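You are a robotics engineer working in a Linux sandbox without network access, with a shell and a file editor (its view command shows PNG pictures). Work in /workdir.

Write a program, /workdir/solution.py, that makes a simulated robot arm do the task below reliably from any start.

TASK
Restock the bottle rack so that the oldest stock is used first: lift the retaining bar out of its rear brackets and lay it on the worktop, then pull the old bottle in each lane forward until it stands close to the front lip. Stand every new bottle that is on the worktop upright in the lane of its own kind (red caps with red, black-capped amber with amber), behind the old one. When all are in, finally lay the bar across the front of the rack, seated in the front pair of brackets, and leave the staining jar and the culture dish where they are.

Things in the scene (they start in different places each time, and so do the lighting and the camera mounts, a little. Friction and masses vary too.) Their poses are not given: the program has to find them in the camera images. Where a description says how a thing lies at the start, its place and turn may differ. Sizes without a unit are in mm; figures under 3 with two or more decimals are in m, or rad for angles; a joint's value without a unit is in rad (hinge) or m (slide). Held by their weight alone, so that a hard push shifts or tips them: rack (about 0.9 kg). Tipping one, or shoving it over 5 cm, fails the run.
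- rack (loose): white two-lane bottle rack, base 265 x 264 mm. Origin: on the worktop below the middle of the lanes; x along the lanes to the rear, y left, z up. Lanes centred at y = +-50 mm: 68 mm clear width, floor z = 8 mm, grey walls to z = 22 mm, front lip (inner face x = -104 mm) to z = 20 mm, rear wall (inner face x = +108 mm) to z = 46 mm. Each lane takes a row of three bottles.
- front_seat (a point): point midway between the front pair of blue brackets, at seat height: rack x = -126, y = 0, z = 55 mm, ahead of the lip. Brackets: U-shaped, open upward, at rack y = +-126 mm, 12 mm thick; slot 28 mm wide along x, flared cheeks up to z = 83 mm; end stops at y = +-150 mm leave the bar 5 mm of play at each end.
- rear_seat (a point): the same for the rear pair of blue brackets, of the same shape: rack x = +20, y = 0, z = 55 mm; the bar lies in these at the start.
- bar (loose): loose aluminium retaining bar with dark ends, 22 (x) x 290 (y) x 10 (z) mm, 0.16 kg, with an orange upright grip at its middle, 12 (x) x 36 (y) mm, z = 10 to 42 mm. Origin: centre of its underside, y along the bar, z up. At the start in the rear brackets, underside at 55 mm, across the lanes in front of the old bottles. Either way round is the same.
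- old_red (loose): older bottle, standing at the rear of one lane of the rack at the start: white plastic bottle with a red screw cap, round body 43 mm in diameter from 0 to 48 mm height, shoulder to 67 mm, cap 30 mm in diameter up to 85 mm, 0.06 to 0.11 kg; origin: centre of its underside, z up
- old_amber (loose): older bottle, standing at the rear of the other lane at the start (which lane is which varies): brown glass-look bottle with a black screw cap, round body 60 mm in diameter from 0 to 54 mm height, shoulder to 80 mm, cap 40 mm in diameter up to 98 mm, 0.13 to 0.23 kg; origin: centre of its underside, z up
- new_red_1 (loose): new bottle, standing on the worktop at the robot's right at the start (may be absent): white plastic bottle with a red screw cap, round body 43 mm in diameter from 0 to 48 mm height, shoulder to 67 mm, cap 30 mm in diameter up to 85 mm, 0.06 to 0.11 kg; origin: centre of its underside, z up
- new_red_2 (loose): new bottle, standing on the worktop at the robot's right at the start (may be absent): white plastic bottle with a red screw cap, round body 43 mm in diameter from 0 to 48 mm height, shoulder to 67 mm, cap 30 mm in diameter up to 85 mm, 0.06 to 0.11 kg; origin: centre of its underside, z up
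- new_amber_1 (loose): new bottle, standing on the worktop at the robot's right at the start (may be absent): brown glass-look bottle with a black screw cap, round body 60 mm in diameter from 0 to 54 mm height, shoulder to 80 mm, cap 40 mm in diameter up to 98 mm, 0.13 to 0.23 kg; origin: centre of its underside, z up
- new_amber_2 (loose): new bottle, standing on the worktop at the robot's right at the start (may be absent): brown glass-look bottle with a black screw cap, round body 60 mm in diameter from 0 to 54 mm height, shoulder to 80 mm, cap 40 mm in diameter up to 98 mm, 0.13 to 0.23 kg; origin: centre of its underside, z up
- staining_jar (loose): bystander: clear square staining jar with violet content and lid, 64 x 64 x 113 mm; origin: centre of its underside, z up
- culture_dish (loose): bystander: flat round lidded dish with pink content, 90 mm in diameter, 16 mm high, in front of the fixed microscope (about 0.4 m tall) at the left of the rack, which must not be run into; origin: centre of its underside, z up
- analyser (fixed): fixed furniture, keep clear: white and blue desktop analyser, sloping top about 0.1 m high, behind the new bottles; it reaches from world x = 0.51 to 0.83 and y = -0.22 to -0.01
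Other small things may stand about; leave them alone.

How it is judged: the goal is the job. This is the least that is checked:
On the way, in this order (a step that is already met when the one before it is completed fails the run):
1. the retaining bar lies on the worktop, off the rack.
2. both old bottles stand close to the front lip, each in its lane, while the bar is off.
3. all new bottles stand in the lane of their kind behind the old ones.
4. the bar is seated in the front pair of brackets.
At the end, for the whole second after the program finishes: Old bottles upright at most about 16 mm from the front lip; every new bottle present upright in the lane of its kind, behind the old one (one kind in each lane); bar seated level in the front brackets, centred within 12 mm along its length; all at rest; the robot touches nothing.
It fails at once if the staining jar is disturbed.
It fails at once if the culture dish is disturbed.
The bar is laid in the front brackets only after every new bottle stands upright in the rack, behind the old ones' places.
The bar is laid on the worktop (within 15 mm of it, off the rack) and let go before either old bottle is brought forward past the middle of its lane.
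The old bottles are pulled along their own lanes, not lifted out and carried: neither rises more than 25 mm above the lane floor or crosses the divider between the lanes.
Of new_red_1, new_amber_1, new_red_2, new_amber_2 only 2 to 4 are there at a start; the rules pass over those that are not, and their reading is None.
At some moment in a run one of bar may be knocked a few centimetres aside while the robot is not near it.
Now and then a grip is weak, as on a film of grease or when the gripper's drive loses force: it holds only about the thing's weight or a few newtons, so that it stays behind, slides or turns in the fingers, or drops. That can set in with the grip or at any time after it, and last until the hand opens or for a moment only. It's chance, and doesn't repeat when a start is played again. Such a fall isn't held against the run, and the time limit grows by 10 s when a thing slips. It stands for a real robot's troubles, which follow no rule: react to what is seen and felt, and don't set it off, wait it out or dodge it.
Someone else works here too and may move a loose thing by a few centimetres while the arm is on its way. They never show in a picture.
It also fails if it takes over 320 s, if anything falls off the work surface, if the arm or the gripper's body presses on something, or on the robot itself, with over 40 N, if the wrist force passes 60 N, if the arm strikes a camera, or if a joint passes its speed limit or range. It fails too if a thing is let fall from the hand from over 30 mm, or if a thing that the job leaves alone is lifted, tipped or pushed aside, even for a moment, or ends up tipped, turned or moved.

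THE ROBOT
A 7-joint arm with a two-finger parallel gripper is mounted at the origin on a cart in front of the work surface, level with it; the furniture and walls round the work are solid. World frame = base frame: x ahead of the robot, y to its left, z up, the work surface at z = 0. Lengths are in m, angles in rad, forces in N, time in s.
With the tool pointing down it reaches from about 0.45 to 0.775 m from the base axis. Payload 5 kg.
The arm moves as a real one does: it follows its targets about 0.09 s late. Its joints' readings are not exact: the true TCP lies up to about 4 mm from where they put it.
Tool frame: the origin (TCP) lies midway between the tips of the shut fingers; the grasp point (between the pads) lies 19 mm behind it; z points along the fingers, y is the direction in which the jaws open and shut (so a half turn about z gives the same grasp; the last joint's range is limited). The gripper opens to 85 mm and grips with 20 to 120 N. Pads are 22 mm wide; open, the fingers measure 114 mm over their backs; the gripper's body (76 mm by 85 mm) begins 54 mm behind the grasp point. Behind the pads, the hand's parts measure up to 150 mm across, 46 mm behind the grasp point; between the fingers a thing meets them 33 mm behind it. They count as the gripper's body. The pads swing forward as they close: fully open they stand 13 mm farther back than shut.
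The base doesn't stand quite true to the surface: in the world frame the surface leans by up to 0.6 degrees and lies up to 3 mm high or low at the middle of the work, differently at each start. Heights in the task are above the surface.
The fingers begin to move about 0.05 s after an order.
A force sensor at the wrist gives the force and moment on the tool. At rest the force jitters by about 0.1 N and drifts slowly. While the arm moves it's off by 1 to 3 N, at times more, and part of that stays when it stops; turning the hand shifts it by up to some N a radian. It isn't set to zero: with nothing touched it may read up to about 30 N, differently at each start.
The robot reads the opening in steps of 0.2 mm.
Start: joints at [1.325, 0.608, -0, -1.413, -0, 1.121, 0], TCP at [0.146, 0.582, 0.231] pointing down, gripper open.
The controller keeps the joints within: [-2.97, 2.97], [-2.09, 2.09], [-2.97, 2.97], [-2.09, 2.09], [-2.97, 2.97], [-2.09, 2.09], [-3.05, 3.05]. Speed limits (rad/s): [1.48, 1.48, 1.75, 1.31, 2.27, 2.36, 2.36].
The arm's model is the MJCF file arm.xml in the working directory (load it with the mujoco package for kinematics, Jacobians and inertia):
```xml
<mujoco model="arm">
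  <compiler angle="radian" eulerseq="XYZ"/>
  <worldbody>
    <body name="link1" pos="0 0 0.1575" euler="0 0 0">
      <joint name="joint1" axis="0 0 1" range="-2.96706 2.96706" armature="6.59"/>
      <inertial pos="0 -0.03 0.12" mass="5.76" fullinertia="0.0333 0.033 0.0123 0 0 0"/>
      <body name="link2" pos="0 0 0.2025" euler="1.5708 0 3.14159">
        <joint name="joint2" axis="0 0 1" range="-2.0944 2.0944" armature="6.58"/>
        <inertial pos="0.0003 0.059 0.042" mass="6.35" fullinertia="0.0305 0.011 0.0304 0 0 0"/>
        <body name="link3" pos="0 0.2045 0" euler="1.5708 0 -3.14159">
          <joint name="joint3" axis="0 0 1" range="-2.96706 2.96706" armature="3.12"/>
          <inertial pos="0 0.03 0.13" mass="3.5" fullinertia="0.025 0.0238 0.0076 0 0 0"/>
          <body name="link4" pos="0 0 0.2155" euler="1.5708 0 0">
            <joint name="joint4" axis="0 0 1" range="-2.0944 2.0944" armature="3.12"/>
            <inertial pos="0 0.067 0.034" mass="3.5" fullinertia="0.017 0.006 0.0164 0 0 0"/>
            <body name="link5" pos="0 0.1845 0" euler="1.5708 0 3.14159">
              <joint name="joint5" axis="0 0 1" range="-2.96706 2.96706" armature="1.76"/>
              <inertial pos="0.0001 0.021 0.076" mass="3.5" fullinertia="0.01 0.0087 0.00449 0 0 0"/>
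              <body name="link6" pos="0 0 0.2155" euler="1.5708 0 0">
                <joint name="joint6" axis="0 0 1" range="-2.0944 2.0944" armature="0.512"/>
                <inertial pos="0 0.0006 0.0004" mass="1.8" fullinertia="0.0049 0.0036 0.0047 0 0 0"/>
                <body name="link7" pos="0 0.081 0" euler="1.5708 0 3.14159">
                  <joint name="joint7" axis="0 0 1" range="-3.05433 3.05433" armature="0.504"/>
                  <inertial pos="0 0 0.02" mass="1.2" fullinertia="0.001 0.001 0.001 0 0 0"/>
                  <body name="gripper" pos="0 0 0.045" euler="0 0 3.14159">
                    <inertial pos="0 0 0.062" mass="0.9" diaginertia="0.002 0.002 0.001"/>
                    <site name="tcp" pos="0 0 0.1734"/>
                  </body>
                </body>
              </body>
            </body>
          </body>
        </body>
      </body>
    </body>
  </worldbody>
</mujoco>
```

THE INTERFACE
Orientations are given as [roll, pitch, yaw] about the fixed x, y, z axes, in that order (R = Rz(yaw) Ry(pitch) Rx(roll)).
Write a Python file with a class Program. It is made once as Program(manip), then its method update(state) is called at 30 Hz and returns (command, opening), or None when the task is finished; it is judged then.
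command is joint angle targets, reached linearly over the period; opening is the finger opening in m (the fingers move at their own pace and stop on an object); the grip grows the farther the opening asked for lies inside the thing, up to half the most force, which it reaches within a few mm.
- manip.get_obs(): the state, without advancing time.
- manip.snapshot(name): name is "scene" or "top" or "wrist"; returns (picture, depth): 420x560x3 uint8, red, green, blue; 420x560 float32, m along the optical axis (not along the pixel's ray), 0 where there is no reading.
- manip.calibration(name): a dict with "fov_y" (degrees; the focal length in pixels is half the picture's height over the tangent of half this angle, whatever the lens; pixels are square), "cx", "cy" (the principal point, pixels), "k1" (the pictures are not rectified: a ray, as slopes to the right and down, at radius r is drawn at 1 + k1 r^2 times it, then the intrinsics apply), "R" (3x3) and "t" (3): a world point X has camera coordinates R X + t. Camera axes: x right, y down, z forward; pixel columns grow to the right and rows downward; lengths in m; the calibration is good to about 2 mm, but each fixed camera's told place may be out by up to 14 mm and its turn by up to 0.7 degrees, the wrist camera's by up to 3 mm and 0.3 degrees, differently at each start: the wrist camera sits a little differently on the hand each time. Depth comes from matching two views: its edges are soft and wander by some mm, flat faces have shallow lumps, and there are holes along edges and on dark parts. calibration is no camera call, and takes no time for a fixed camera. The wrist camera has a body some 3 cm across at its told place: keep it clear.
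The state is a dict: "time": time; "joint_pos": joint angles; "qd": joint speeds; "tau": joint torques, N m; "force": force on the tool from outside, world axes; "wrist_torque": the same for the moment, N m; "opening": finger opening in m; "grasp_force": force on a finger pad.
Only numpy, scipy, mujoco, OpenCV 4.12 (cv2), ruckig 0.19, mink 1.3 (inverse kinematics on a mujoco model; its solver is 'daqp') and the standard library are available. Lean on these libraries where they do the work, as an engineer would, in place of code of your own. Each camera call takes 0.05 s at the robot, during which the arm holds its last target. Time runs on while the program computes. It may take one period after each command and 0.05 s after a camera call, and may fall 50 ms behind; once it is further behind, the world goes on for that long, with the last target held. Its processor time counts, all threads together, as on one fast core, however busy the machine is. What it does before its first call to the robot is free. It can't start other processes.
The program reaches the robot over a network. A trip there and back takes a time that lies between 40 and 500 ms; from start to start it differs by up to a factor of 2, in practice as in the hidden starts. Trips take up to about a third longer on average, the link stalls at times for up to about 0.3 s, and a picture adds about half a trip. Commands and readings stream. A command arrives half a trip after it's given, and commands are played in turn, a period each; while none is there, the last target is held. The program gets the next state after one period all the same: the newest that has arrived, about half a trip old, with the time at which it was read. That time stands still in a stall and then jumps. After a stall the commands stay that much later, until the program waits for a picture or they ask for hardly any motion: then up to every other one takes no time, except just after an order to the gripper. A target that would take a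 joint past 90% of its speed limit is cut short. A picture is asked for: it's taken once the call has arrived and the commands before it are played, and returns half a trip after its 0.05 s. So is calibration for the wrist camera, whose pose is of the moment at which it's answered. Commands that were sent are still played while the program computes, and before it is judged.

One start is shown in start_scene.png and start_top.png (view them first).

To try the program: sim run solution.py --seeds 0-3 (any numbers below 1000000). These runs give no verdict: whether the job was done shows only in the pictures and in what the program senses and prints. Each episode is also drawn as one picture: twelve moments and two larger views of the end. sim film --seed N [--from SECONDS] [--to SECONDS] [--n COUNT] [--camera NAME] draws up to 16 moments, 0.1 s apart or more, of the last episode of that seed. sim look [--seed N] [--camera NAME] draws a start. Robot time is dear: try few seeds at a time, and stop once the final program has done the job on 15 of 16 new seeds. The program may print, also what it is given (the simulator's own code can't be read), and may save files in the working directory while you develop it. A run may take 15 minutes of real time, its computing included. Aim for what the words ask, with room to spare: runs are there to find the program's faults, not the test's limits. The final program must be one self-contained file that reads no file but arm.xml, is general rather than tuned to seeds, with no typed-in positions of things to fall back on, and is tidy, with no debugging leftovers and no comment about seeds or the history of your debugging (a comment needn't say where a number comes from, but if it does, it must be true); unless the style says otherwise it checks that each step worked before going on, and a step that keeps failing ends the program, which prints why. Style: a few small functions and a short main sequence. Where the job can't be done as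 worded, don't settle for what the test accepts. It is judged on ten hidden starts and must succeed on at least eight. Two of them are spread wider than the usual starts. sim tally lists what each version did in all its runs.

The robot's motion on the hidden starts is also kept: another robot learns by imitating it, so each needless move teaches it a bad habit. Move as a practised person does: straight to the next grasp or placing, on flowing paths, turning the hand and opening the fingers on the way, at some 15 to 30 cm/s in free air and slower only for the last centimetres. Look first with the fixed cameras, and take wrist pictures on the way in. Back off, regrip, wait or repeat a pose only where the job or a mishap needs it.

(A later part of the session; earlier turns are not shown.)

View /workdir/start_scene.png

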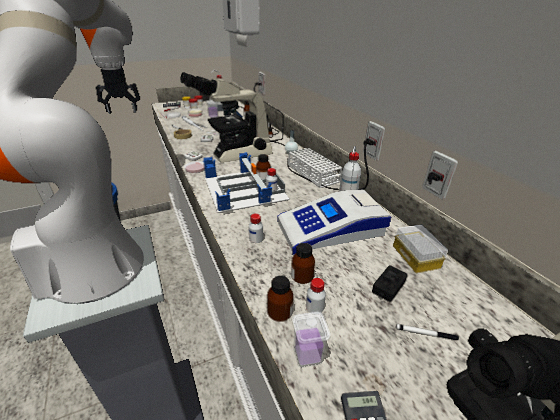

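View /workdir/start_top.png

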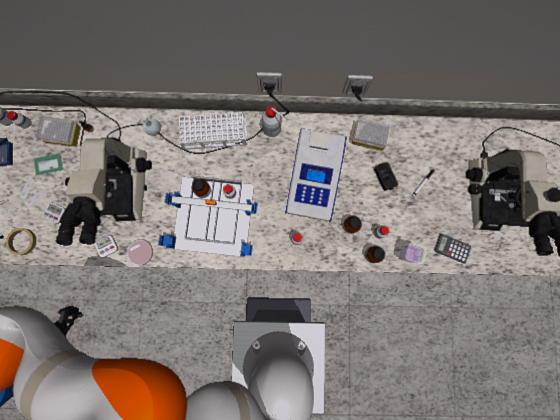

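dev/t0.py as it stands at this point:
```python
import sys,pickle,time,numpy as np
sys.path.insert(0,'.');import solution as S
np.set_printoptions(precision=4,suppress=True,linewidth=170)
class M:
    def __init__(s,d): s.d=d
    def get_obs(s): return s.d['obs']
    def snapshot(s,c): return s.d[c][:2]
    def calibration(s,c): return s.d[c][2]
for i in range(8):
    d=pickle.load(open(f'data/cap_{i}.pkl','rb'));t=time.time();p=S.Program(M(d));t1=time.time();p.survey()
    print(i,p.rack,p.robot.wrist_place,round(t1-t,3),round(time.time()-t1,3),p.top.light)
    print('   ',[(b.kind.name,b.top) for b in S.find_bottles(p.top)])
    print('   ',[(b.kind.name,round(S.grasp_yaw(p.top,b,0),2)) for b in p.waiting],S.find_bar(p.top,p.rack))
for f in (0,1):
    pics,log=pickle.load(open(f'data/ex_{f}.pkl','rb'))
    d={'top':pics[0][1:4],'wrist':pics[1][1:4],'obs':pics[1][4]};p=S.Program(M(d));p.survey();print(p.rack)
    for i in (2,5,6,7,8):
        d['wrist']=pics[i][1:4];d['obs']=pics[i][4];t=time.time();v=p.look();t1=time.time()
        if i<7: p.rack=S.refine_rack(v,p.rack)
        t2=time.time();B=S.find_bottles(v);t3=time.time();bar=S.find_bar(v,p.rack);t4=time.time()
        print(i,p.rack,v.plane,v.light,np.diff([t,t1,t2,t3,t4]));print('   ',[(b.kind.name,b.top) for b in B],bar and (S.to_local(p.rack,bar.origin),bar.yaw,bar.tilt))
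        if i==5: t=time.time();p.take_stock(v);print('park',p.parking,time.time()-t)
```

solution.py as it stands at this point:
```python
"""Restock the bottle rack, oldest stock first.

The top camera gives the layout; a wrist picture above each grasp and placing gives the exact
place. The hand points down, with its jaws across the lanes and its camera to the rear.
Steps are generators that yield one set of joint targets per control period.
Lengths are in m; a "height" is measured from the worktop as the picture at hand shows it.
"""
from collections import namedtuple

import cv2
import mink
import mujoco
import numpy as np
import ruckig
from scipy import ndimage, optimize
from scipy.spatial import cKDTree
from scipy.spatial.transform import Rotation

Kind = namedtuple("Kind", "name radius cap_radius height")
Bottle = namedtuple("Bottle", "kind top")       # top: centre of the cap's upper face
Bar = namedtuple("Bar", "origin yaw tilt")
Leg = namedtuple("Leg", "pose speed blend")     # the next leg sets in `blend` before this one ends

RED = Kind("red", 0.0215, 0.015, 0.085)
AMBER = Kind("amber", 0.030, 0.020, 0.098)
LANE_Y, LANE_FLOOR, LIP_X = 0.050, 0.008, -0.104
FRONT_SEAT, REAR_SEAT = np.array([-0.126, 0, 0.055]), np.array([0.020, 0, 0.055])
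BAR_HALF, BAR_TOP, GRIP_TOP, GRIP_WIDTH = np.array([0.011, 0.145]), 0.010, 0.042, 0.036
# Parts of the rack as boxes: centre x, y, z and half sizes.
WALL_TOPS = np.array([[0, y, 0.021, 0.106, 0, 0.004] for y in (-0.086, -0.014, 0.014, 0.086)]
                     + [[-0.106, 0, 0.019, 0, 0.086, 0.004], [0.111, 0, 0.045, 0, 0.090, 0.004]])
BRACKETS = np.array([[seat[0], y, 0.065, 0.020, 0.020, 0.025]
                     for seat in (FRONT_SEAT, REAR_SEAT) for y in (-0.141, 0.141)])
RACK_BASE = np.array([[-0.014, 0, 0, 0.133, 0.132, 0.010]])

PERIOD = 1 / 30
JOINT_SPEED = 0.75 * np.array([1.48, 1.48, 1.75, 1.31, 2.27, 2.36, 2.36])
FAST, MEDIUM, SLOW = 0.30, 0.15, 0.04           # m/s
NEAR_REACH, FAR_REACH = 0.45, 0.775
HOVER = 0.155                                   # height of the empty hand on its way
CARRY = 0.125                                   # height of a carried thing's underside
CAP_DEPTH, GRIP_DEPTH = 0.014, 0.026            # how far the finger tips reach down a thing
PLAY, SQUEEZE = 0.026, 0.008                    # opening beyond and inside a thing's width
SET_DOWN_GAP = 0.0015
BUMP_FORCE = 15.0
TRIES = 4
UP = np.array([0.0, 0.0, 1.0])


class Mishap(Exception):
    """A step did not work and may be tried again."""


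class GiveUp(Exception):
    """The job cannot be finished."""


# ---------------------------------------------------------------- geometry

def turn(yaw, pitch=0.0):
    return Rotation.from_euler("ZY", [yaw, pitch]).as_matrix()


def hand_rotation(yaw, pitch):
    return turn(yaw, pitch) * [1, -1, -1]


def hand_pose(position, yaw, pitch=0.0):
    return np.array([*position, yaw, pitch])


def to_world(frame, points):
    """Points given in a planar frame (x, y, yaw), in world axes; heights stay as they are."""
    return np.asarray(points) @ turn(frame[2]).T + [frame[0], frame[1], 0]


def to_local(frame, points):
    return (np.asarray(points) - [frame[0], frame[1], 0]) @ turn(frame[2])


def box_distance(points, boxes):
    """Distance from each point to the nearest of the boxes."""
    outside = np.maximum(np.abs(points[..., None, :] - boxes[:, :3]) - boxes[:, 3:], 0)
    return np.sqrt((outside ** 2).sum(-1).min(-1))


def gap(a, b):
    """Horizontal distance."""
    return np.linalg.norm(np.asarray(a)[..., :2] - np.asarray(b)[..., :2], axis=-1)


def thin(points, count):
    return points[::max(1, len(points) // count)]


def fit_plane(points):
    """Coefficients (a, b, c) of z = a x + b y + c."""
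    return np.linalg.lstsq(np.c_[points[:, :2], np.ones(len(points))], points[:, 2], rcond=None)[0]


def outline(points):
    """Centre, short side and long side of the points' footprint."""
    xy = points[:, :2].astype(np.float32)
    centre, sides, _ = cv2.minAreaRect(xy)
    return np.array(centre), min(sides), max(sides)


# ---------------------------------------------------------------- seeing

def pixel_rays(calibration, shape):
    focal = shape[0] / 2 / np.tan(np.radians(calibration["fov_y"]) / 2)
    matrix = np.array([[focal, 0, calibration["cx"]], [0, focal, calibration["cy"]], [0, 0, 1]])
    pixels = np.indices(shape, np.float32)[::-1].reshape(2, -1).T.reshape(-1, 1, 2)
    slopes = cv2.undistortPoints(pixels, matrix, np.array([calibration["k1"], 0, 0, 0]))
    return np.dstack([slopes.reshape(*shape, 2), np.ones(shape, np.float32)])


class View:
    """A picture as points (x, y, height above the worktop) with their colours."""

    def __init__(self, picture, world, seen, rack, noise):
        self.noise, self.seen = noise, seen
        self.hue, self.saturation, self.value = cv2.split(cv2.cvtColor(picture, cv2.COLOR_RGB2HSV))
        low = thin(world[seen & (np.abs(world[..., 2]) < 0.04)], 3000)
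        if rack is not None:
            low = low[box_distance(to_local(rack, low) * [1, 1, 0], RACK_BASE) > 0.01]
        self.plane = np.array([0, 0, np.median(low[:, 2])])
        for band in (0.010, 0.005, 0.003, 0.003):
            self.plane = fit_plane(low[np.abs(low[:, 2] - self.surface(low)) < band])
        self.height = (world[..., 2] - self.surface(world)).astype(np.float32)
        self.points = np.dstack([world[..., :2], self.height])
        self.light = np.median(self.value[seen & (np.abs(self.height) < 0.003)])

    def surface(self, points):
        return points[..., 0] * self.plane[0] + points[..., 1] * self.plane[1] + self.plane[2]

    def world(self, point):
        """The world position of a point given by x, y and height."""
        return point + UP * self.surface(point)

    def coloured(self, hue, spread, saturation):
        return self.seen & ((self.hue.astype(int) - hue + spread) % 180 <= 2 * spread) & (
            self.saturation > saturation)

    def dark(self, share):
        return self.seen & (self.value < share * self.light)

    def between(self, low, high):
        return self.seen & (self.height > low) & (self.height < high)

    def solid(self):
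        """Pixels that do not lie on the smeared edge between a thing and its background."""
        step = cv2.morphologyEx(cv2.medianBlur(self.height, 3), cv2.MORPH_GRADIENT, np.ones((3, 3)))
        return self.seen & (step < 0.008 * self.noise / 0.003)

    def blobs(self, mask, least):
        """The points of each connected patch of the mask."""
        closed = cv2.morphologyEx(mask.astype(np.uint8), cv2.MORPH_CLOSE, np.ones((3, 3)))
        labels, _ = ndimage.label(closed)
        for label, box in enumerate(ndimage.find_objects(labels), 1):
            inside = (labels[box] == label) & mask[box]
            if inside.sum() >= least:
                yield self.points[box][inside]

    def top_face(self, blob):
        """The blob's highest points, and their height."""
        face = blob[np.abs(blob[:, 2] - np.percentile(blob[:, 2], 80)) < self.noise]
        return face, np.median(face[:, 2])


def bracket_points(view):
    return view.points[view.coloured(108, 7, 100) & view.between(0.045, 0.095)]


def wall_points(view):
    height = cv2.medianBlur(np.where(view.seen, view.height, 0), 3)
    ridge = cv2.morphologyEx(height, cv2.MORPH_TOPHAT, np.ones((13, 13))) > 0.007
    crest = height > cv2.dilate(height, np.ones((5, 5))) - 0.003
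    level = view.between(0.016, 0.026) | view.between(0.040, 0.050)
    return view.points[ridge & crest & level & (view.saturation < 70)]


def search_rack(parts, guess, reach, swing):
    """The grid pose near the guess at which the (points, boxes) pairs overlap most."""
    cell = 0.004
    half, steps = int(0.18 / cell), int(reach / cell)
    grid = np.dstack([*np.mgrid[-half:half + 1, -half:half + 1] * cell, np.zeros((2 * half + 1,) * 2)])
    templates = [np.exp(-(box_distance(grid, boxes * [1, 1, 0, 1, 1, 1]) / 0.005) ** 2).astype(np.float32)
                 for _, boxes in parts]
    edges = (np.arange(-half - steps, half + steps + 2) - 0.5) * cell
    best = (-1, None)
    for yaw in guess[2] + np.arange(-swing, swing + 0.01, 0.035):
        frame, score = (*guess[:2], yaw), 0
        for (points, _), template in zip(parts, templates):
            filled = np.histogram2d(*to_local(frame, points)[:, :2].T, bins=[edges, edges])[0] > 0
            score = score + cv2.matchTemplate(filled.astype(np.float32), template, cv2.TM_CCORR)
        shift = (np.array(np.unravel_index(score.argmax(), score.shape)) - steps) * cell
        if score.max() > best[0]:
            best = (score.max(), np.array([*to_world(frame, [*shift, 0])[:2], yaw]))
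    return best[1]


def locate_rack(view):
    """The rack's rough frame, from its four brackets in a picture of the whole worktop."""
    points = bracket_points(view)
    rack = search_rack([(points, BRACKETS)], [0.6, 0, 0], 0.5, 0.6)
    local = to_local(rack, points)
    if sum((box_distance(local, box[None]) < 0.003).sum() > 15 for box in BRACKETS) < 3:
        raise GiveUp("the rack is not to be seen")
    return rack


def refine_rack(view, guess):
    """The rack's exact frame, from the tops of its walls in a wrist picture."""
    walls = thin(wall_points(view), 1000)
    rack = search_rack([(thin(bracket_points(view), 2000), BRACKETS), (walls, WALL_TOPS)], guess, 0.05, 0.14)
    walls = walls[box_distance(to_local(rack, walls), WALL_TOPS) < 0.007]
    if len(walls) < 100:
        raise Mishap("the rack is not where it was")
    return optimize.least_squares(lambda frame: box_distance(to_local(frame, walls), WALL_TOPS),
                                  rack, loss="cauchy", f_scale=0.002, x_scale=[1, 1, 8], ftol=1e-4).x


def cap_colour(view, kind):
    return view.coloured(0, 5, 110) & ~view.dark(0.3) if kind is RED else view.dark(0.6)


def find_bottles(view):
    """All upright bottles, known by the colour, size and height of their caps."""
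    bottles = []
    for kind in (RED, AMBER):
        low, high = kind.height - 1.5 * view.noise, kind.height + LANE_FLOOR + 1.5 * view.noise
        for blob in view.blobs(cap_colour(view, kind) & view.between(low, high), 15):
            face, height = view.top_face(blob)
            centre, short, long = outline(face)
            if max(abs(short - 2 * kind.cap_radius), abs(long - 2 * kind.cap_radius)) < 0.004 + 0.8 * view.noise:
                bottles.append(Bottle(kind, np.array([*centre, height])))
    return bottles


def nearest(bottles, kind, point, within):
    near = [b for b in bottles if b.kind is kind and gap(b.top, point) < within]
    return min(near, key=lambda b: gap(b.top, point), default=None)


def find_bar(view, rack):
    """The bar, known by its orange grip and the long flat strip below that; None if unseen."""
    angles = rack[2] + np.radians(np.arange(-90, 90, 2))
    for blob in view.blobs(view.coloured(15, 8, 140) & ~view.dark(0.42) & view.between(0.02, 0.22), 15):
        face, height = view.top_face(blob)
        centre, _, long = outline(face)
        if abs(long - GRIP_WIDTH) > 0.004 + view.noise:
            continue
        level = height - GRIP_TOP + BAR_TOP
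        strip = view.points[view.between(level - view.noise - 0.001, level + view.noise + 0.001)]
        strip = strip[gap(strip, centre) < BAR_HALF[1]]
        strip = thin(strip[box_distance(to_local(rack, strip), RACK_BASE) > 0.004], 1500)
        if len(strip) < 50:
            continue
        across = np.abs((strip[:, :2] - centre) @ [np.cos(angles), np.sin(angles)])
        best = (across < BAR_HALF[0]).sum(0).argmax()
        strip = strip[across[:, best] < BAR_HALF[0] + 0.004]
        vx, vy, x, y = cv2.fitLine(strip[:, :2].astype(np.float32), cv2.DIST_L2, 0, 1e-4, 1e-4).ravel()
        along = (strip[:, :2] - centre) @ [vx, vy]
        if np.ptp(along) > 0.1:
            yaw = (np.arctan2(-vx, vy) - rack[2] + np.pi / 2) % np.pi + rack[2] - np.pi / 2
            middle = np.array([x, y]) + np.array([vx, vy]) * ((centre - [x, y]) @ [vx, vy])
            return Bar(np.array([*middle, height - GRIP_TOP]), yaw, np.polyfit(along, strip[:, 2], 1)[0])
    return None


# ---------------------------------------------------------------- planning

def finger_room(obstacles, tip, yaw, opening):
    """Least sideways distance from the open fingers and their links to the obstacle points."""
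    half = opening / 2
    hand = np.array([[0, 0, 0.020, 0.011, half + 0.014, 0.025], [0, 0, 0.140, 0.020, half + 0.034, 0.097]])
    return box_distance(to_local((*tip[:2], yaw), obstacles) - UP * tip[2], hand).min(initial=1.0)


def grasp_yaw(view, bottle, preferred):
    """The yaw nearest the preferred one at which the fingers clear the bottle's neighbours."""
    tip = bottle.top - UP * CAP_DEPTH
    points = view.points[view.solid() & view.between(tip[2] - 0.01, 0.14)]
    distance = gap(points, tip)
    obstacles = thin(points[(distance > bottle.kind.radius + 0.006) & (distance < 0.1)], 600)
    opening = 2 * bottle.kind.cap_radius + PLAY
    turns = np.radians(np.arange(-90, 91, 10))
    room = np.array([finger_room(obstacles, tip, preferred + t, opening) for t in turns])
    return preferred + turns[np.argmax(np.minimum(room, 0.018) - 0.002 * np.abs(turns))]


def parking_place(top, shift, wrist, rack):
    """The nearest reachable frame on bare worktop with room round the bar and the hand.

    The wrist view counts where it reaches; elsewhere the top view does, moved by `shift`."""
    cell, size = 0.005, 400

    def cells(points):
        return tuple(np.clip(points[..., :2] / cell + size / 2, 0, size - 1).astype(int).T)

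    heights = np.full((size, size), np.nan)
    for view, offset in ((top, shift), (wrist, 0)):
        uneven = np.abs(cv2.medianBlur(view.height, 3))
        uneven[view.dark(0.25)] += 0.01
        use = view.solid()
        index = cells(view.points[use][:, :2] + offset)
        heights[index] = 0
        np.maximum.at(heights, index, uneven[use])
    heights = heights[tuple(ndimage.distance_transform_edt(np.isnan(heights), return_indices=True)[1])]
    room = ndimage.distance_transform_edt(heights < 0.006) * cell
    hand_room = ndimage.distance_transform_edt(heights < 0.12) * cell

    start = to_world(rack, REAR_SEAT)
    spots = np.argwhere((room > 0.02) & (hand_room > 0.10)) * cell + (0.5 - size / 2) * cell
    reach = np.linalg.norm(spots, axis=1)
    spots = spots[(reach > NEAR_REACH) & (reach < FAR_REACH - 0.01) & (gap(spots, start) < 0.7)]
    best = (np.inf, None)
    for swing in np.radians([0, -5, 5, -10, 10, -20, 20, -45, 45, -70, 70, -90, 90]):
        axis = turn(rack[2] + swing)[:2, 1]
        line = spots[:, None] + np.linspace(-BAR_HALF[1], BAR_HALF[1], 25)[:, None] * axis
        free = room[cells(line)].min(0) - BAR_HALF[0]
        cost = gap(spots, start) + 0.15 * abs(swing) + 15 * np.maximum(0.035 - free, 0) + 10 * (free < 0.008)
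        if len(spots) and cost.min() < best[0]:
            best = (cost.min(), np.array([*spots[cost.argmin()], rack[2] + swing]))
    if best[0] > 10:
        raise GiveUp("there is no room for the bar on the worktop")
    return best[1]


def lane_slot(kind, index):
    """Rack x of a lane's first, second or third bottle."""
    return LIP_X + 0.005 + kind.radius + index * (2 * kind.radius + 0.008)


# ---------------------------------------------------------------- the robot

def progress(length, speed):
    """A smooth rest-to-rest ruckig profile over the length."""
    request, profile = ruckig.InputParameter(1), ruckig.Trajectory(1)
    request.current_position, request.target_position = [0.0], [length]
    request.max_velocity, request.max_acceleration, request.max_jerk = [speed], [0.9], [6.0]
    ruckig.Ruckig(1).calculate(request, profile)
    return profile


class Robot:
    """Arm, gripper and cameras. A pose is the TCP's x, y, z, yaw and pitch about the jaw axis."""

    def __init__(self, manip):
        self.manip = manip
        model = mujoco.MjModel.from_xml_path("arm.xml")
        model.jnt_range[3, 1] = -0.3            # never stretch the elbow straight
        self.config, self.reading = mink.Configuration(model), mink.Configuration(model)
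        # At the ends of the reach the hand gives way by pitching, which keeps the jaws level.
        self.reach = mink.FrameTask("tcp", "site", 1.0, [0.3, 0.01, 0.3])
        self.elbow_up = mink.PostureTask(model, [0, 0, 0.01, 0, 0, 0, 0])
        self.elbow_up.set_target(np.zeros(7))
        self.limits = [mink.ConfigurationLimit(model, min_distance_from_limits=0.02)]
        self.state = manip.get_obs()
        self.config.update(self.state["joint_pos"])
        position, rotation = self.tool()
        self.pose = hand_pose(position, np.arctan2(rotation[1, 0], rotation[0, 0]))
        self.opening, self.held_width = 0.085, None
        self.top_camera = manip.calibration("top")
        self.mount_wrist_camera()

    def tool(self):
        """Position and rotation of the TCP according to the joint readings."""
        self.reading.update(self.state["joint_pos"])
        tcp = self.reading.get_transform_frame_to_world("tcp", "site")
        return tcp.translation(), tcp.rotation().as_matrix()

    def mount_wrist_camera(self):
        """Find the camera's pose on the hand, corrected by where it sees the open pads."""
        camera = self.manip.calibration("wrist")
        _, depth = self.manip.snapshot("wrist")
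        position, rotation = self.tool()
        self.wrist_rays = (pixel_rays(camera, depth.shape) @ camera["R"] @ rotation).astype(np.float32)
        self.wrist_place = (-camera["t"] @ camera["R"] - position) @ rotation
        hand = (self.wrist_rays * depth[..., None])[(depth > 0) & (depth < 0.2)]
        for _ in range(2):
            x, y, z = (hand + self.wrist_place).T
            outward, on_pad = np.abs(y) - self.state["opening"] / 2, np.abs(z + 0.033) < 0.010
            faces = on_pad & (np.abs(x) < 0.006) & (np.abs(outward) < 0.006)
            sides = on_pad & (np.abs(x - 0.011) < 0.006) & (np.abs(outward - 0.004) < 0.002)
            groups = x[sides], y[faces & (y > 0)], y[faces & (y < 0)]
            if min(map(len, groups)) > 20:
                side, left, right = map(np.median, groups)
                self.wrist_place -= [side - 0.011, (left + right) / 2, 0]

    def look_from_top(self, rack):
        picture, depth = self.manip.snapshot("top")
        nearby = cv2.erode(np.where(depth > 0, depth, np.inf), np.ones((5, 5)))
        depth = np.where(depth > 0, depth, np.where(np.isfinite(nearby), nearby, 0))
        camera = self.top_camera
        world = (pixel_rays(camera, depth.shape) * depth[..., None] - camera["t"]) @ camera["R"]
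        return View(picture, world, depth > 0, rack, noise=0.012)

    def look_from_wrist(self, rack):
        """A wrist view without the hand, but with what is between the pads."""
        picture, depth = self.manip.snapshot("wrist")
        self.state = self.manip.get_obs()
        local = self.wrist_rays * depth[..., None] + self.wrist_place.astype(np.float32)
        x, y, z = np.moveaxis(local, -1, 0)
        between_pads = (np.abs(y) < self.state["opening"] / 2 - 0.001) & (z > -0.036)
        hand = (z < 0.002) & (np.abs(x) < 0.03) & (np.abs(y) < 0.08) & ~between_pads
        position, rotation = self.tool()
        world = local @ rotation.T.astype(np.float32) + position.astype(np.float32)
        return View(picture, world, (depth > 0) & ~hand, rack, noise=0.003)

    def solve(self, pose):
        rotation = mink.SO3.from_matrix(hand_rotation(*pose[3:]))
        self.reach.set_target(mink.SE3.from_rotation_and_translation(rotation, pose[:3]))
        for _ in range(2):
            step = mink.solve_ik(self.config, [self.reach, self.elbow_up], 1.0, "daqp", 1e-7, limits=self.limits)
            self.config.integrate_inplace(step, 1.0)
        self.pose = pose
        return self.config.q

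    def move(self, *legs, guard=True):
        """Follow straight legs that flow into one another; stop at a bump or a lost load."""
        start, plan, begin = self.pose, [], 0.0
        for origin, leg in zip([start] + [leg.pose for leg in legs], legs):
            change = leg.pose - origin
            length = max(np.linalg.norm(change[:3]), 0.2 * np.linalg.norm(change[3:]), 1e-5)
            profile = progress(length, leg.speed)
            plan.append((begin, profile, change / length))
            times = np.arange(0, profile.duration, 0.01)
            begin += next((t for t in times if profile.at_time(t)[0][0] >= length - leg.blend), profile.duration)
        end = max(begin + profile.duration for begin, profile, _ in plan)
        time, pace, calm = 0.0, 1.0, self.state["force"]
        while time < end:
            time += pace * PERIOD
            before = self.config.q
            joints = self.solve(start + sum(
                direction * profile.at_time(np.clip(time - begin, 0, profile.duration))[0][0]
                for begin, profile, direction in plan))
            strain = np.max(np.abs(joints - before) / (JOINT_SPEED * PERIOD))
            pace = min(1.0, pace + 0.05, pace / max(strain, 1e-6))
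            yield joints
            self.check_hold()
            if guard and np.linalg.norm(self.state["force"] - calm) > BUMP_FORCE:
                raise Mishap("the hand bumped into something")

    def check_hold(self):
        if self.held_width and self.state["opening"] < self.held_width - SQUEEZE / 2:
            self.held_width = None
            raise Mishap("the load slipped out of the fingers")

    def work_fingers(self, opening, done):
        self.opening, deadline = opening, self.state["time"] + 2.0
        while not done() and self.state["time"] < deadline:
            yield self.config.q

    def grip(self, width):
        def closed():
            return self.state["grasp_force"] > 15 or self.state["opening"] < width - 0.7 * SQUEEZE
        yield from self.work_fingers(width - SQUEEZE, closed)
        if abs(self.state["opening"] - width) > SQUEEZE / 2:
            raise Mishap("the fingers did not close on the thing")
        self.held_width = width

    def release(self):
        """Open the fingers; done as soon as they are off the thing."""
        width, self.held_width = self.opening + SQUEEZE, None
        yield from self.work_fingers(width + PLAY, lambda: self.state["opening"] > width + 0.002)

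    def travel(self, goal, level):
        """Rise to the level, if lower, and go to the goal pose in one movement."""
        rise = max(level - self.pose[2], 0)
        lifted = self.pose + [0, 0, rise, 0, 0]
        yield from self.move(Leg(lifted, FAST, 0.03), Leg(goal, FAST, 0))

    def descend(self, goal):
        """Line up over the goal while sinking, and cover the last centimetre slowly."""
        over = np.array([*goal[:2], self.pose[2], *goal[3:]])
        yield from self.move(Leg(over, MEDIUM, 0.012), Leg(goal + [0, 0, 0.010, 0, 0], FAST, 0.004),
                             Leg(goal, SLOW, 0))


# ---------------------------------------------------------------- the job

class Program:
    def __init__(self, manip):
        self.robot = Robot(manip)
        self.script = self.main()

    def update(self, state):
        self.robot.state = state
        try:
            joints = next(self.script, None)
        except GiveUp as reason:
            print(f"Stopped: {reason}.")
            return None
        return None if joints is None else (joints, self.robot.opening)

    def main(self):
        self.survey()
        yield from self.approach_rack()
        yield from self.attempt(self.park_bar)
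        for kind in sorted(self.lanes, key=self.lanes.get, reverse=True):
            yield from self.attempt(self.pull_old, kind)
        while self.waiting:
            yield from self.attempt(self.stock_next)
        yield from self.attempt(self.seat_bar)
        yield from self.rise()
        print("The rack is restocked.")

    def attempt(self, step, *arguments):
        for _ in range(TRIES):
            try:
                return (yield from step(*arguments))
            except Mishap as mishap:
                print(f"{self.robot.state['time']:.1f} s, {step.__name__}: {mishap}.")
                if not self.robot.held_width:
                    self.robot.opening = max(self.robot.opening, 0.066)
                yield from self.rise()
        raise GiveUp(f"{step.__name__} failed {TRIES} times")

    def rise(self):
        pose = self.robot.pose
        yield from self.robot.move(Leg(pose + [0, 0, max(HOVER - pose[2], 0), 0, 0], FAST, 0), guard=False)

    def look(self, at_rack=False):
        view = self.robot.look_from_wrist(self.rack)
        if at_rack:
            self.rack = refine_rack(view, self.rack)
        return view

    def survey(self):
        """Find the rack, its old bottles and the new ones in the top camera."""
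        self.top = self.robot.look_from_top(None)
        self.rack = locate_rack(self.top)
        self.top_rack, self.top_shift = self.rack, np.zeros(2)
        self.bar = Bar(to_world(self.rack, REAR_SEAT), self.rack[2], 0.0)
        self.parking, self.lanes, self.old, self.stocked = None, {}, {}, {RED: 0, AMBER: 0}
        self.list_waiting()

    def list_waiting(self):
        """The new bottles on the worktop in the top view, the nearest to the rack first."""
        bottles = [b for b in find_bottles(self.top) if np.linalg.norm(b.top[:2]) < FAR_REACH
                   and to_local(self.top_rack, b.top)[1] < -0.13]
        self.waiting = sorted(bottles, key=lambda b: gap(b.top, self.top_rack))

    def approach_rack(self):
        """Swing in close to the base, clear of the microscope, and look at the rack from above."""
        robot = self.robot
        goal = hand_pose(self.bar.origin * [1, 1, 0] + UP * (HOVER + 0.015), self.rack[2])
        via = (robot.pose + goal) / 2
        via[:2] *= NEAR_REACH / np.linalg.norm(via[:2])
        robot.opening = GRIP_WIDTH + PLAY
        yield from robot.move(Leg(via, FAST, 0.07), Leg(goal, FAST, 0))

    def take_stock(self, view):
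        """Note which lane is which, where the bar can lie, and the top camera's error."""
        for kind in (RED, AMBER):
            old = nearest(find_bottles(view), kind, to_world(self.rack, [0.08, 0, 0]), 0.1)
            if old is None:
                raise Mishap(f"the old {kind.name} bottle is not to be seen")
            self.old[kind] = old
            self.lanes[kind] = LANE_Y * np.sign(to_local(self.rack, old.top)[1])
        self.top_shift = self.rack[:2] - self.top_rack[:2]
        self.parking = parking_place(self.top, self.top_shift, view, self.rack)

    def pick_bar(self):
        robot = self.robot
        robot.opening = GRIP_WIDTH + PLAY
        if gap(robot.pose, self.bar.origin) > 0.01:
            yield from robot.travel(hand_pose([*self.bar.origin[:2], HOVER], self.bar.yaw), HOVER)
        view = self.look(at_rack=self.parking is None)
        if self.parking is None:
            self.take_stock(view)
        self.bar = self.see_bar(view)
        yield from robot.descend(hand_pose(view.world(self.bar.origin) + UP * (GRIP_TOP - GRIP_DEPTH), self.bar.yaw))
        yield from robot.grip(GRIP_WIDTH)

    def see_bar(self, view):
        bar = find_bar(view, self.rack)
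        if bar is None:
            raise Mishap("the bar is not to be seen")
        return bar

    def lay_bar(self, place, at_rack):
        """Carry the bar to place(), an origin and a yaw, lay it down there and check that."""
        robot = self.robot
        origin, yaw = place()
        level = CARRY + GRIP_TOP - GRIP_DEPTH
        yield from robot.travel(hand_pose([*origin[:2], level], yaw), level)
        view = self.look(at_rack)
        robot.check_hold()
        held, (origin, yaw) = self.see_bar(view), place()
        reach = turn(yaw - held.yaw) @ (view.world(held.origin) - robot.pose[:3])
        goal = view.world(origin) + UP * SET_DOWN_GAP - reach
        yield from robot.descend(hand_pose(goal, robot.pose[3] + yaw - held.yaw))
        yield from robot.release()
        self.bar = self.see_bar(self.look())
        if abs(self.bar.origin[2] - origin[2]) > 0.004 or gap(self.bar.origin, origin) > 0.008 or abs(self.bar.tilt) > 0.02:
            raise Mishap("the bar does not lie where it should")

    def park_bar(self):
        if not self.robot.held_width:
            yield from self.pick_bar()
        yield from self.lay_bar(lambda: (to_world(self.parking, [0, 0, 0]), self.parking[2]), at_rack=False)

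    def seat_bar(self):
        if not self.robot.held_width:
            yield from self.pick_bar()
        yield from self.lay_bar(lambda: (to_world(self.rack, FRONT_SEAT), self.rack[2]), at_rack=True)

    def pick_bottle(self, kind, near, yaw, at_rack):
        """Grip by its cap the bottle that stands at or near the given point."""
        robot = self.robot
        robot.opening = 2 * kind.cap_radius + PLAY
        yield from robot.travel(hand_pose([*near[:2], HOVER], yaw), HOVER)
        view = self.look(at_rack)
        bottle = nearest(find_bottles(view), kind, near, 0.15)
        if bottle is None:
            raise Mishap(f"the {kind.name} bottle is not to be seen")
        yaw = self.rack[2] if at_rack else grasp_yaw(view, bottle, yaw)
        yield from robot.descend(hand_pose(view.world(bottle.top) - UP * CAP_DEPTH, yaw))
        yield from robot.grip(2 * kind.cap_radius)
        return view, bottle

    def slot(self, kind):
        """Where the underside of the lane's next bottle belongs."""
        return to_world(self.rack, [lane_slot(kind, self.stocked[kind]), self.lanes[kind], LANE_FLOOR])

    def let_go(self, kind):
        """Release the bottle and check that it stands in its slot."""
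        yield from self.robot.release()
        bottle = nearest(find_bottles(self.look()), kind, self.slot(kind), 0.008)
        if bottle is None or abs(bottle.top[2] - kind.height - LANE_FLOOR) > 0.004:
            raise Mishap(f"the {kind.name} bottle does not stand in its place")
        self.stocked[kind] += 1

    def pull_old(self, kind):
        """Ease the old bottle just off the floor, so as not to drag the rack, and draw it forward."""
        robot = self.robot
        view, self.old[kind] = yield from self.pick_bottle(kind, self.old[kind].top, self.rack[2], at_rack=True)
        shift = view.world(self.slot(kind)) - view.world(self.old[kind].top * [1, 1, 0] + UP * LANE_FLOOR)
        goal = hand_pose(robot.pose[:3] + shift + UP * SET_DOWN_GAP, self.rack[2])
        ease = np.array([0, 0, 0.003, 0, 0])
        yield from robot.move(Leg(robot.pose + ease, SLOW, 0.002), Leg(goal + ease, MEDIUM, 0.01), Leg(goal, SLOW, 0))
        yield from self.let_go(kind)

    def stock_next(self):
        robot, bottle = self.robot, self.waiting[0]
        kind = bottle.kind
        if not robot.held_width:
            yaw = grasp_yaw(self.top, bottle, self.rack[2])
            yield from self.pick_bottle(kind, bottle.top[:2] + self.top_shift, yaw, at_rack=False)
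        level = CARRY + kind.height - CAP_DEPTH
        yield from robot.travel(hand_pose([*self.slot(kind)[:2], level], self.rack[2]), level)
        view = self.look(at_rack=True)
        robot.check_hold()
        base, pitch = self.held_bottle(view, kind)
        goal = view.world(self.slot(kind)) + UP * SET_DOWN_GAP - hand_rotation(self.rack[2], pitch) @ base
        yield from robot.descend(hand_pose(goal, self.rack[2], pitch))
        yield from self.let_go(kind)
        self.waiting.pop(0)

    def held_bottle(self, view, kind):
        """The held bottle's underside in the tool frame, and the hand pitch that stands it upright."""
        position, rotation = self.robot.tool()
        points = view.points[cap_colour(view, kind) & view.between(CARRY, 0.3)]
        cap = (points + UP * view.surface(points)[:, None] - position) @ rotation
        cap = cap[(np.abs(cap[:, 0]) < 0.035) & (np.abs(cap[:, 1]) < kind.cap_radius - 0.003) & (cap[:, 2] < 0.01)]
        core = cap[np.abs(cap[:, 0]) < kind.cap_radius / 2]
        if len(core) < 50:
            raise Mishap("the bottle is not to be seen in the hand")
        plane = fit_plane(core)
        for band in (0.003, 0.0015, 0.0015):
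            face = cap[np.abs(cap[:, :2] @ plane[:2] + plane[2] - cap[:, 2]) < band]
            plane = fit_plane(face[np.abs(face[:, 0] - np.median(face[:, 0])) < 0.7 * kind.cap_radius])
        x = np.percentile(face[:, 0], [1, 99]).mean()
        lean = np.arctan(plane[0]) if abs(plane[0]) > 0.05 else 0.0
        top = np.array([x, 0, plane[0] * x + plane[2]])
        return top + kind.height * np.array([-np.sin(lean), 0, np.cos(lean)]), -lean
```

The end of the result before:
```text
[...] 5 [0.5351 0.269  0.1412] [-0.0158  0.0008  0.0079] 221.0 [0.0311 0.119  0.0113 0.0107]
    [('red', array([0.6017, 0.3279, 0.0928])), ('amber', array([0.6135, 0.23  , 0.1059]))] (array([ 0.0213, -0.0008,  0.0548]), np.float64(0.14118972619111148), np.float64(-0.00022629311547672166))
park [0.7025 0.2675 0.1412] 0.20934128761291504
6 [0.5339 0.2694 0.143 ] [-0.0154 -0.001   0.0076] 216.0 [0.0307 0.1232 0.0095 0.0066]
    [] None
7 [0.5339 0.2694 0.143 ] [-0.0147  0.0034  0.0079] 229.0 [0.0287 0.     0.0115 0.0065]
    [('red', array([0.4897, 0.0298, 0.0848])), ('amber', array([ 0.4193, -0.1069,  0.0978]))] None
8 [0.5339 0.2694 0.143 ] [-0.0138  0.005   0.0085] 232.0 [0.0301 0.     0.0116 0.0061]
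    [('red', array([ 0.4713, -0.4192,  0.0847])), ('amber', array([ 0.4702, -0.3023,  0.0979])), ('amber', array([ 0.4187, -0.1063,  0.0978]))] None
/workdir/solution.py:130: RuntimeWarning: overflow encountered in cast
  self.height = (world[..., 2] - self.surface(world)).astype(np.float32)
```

```bash
cd /workdir; python - <<'E'
s=open('solution.py').read()
a=s.index('def search_rack');b=s.index('def cap_colour')
s=s[:a]+'''def template(boxes):
    """A blurred plan of some parts of the rack, CELL to the pixel, with the rack's origin in the middle."""
    grid = np.dstack([*np.mgrid[-45:46, -45:46] * CELL, np.zeros((91, 91))])
    return np.exp(-(box_distance(grid, boxes * [1, 1, 0, 1, 1, 1]) / 0.005) ** 2).astype(np.float32)


BRACKET_PLAN, WALL_PLAN = template(BRACKETS), template(WALL_TOPS)


def search_rack(parts, guess, reach, swing):
    """The frame near the guess at which the (points, plan) pairs overlap most."""
    steps = int(reach / CELL)
    size = len(BRACKET_PLAN) + 2 * steps
    best = (-1, None)
    for yaw in guess[2] + np.arange(-swing, swing + 0.01, 0.035):
        frame, score = (*guess[:2], yaw), 0
        for points, plan in parts:
            cells = np.rint(to_local(frame, points)[:, :2] / CELL).astype(int) + size // 2
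            filled = np.zeros((size, size), np.float32)
            filled[tuple(cells[np.all((cells >= 0) & (cells < size), axis=1)].T)] = 1
            score = score + cv2.matchTemplate(filled, plan, cv2.TM_CCORR)
        shift = (np.array(np.unravel_index(score.argmax(), score.shape)) - steps) * CELL
        if score.max() > best[0]:
            best = (score.max(), np.array([*to_world(frame, [*shift, 0])[:2], yaw]))
    return best[1]


def locate_rack(view):
    """The rack's rough frame, from its four brackets in a picture of the whole worktop."""
    points = bracket_points(view)
    rack = search_rack([(points, BRACKET_PLAN)], [0.6, 0, 0], 0.45, 0.525)
    local = to_local(rack, points)
    if sum((box_distance(local, box[None]) < 0.003).sum() > 15 for box in BRACKETS) < 3:
        raise GiveUp("the rack is not to be seen")
    return rack


def refine_rack(view, guess):
    """The rack's exact frame, from the tops of its walls in a wrist picture."""
    walls = thin(wall_points(view), 600)
    parts = [(thin(bracket_points(view), 2000), BRACKET_PLAN), (walls, WALL_PLAN)]
    rack = search_rack(parts, guess, 0.06, 0.175)
    walls = walls[box_distance(to_local(rack, walls), WALL_TOPS) < 0.007]
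    if len(walls) < 100:
        raise Mishap("the rack is not where it was")
    return optimize.least_squares(lambda frame: box_distance(to_local(frame, walls), WALL_TOPS),
                                  rack, loss="cauchy", f_scale=0.002, x_scale=[1, 1, 8], ftol=1e-4).x


'''+s[b:]
s=s.replace("\nPERIOD =","CELL = 0.004                                    # pixel size of plans of the rack\n\nPERIOD =")
s=s.replace("np.where(depth > 0, depth, np.inf), np.ones((5, 5)))","np.where(depth > 0, depth, 99), np.ones((5, 5)))").replace("np.where(np.isfinite(nearby), nearby, 0))","np.where(nearby < 99, nearby, 0))")
s=s.replace("from scipy.spatial import cKDTree\n","")
open('solution.py','w').write(s)
E
OMP_NUM_THREADS=1 python dev/t0.py | grep '^[0-9p]'
cat > dev/tail.py <<'E'


import pickle as _pk, os as _os
_Base = Program
class _Rec:
    def __init__(s, m): s.m=m; s.pics=[]; s.cal={}; s.prog=None
    def get_obs(s): return s.m.get_obs()
    def calibration(s,c): s.cal[c]=s.m.calibration(c); return s.cal[c]
    def snapshot(s,c):
        r=s.m.snapshot(c); s.pics.append((c,r[0],r[1],s.m.get_obs(),getattr(s.prog,'rack',None))); return r
class Program(_Base):
    def __init__(s,m):
        s.rec=_Rec(m); s.log=[]; s.rec.prog=s
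        _Base.__init__(s,s.rec)
    def update(s,st):
        try: r=_Base.update(s,st)
        except Exception:
            import traceback; print(traceback.format_exc()); r=None
        s.log.append((st,r,s.robot.pose))
        if r is None:
            name='/workdir/data/run_%d.pkl'%int(abs(s.rec.cal['top']['t'][0])*1e6)
            print(name)
            _pk.dump((s.rec.pics,s.rec.cal,s.log),open(name,'wb'))
        return r
E
cat > dev/go.sh <<'E'
#!/bin/bash
cd /workdir; cat solution.py dev/tail.py > dev/rec.py; sim run dev/rec.py --seeds "$@"
E
chmod +x dev/go.sh; time dev/go.sh 2-3
```

```text
0 [ 0.5486  0.2658 -0.14  ] [ 0.0763  0.0117 -0.143 ] 0.164 0.479 156.0
1 [0.5315 0.2852 0.14  ] [ 0.0759  0.0147 -0.143 ] 0.086 0.24 157.0
2 [ 0.5366  0.1997 -0.105 ] [ 0.0769  0.0124 -0.143 ] 0.17 0.301 165.0
3 [0.532 0.264 0.   ] [ 0.0748  0.0126 -0.143 ] 0.125 0.241 157.0
4 [ 0.6002  0.1737 -0.14  ] [ 0.0741  0.0127 -0.143 ] 0.167 0.268 183.0
5 [ 0.5903  0.2052 -0.07  ] [ 0.0728  0.0121 -0.143 ] 0.107 0.248 181.0
6 [ 0.5272  0.2067 -0.035 ] [ 0.0746  0.0117 -0.143 ] 0.178 0.235 153.0
7 [ 0.5365  0.1809 -0.07  ] [ 0.0749  0.0136 -0.143 ] 0.161 0.296 147.0
2 [ 0.5224  0.1953 -0.121 ] [-0.0048  0.0049  0.0023] 204.0 [0.0329 0.15   0.0121 0.0104]
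5 [ 0.5226  0.1958 -0.1179] [-0.0047  0.0052  0.0017] 205.0 [0.0294 0.1446 0.0128 0.0132]
park [ 0.6825  0.1975 -0.1179] 0.20381569862365723
6 [ 0.5213  0.1955 -0.1186] [-0.0041  0.0033  0.0013] 194.0 [0.0293 0.1495 0.0099 0.0115]
7 [ 0.5213  0.1955 -0.1186] [-0.0037  0.0074  0.0007] 183.0 [0.0303 0.     0.0117 0.0064]
8 [ 0.5213  0.1955 -0.1186] [-0.0021  0.0089  0.0004] 206.0 [0.0311 0.     0.0125 0.0054]
2 [0.5347 0.269  0.1414] [-0.0161  0.0003  0.0086] 220.0 [0.0307 0.1408 0.0126 0.0112]
5 [0.535  0.2693 0.1388] [-0.0158  0.0008  0.0079] 221.0 [0.0312 0.1415 0.0131 0.0107]
park [0.7025 0.2675 0.1388] 0.21464967727661133
6 [0.5338 0.2694 0.1434] [-0.0154 -0.001   0.0076] 216.0 [0.0301 0.1455 0.0105 0.0061]
7 [0.5338 0.2694 0.1434] [-0.0147  0.0034  0.0079] 229.0 [0.0325 0.     0.0128 0.0074]
8 [0.5338 0.2694 0.1434] [-0.0138  0.005   0.0085] 232.0 [0.0314 0.     0.0141 0.0066]
seed 2: ran (25.38 s, 0.44 s of it while the program computed)
  peaks (forces smoothed over 0.04 s; joint_speed as a share of its limit): {'wrist_N': 25.74, 'joint_speed': 0.76}
  printed:
    17.3 s, pull_old: the load slipped out of the fingers.
    21.6 s, pull_old: the hand bumped into something.
    23.4 s, pull_old: the red bottle is not to be seen.
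    23.9 s, pull_old: the red bottle is not to be seen.
    Stopped: pull_old failed 4 times.
    /workdir/data/run_25013.pkl
seed 3: ran (23.86 s, 0.43 s of it while the program computed)
  peaks (forces smoothed over 0.04 s; joint_speed as a share of its limit): {'wrist_N': 16.95, 'joint_speed': 0.77}
  printed:
    5.0 s, park_bar: the hand bumped into something.
    19.2 s, pull_old: the red bottle does not stand in its place.
    21.3 s, pull_old: the red bottle is not to be seen.
    21.8 s, pull_old: the red bottle is not to be seen.
    22.3 s, pull_old: the red bottle is not to be seen.
    Stopped: pull_old failed 4 times.
    /workdir/data/run_6217.pkl
seed 2 drawn, picture: /workdir/pics/film_12_2.png
seed 3 drawn, picture: /workdir/pics/film_12_3.png
2 run

real	2m19.749s
user	0m0.053s
sys	0m0.051s
```

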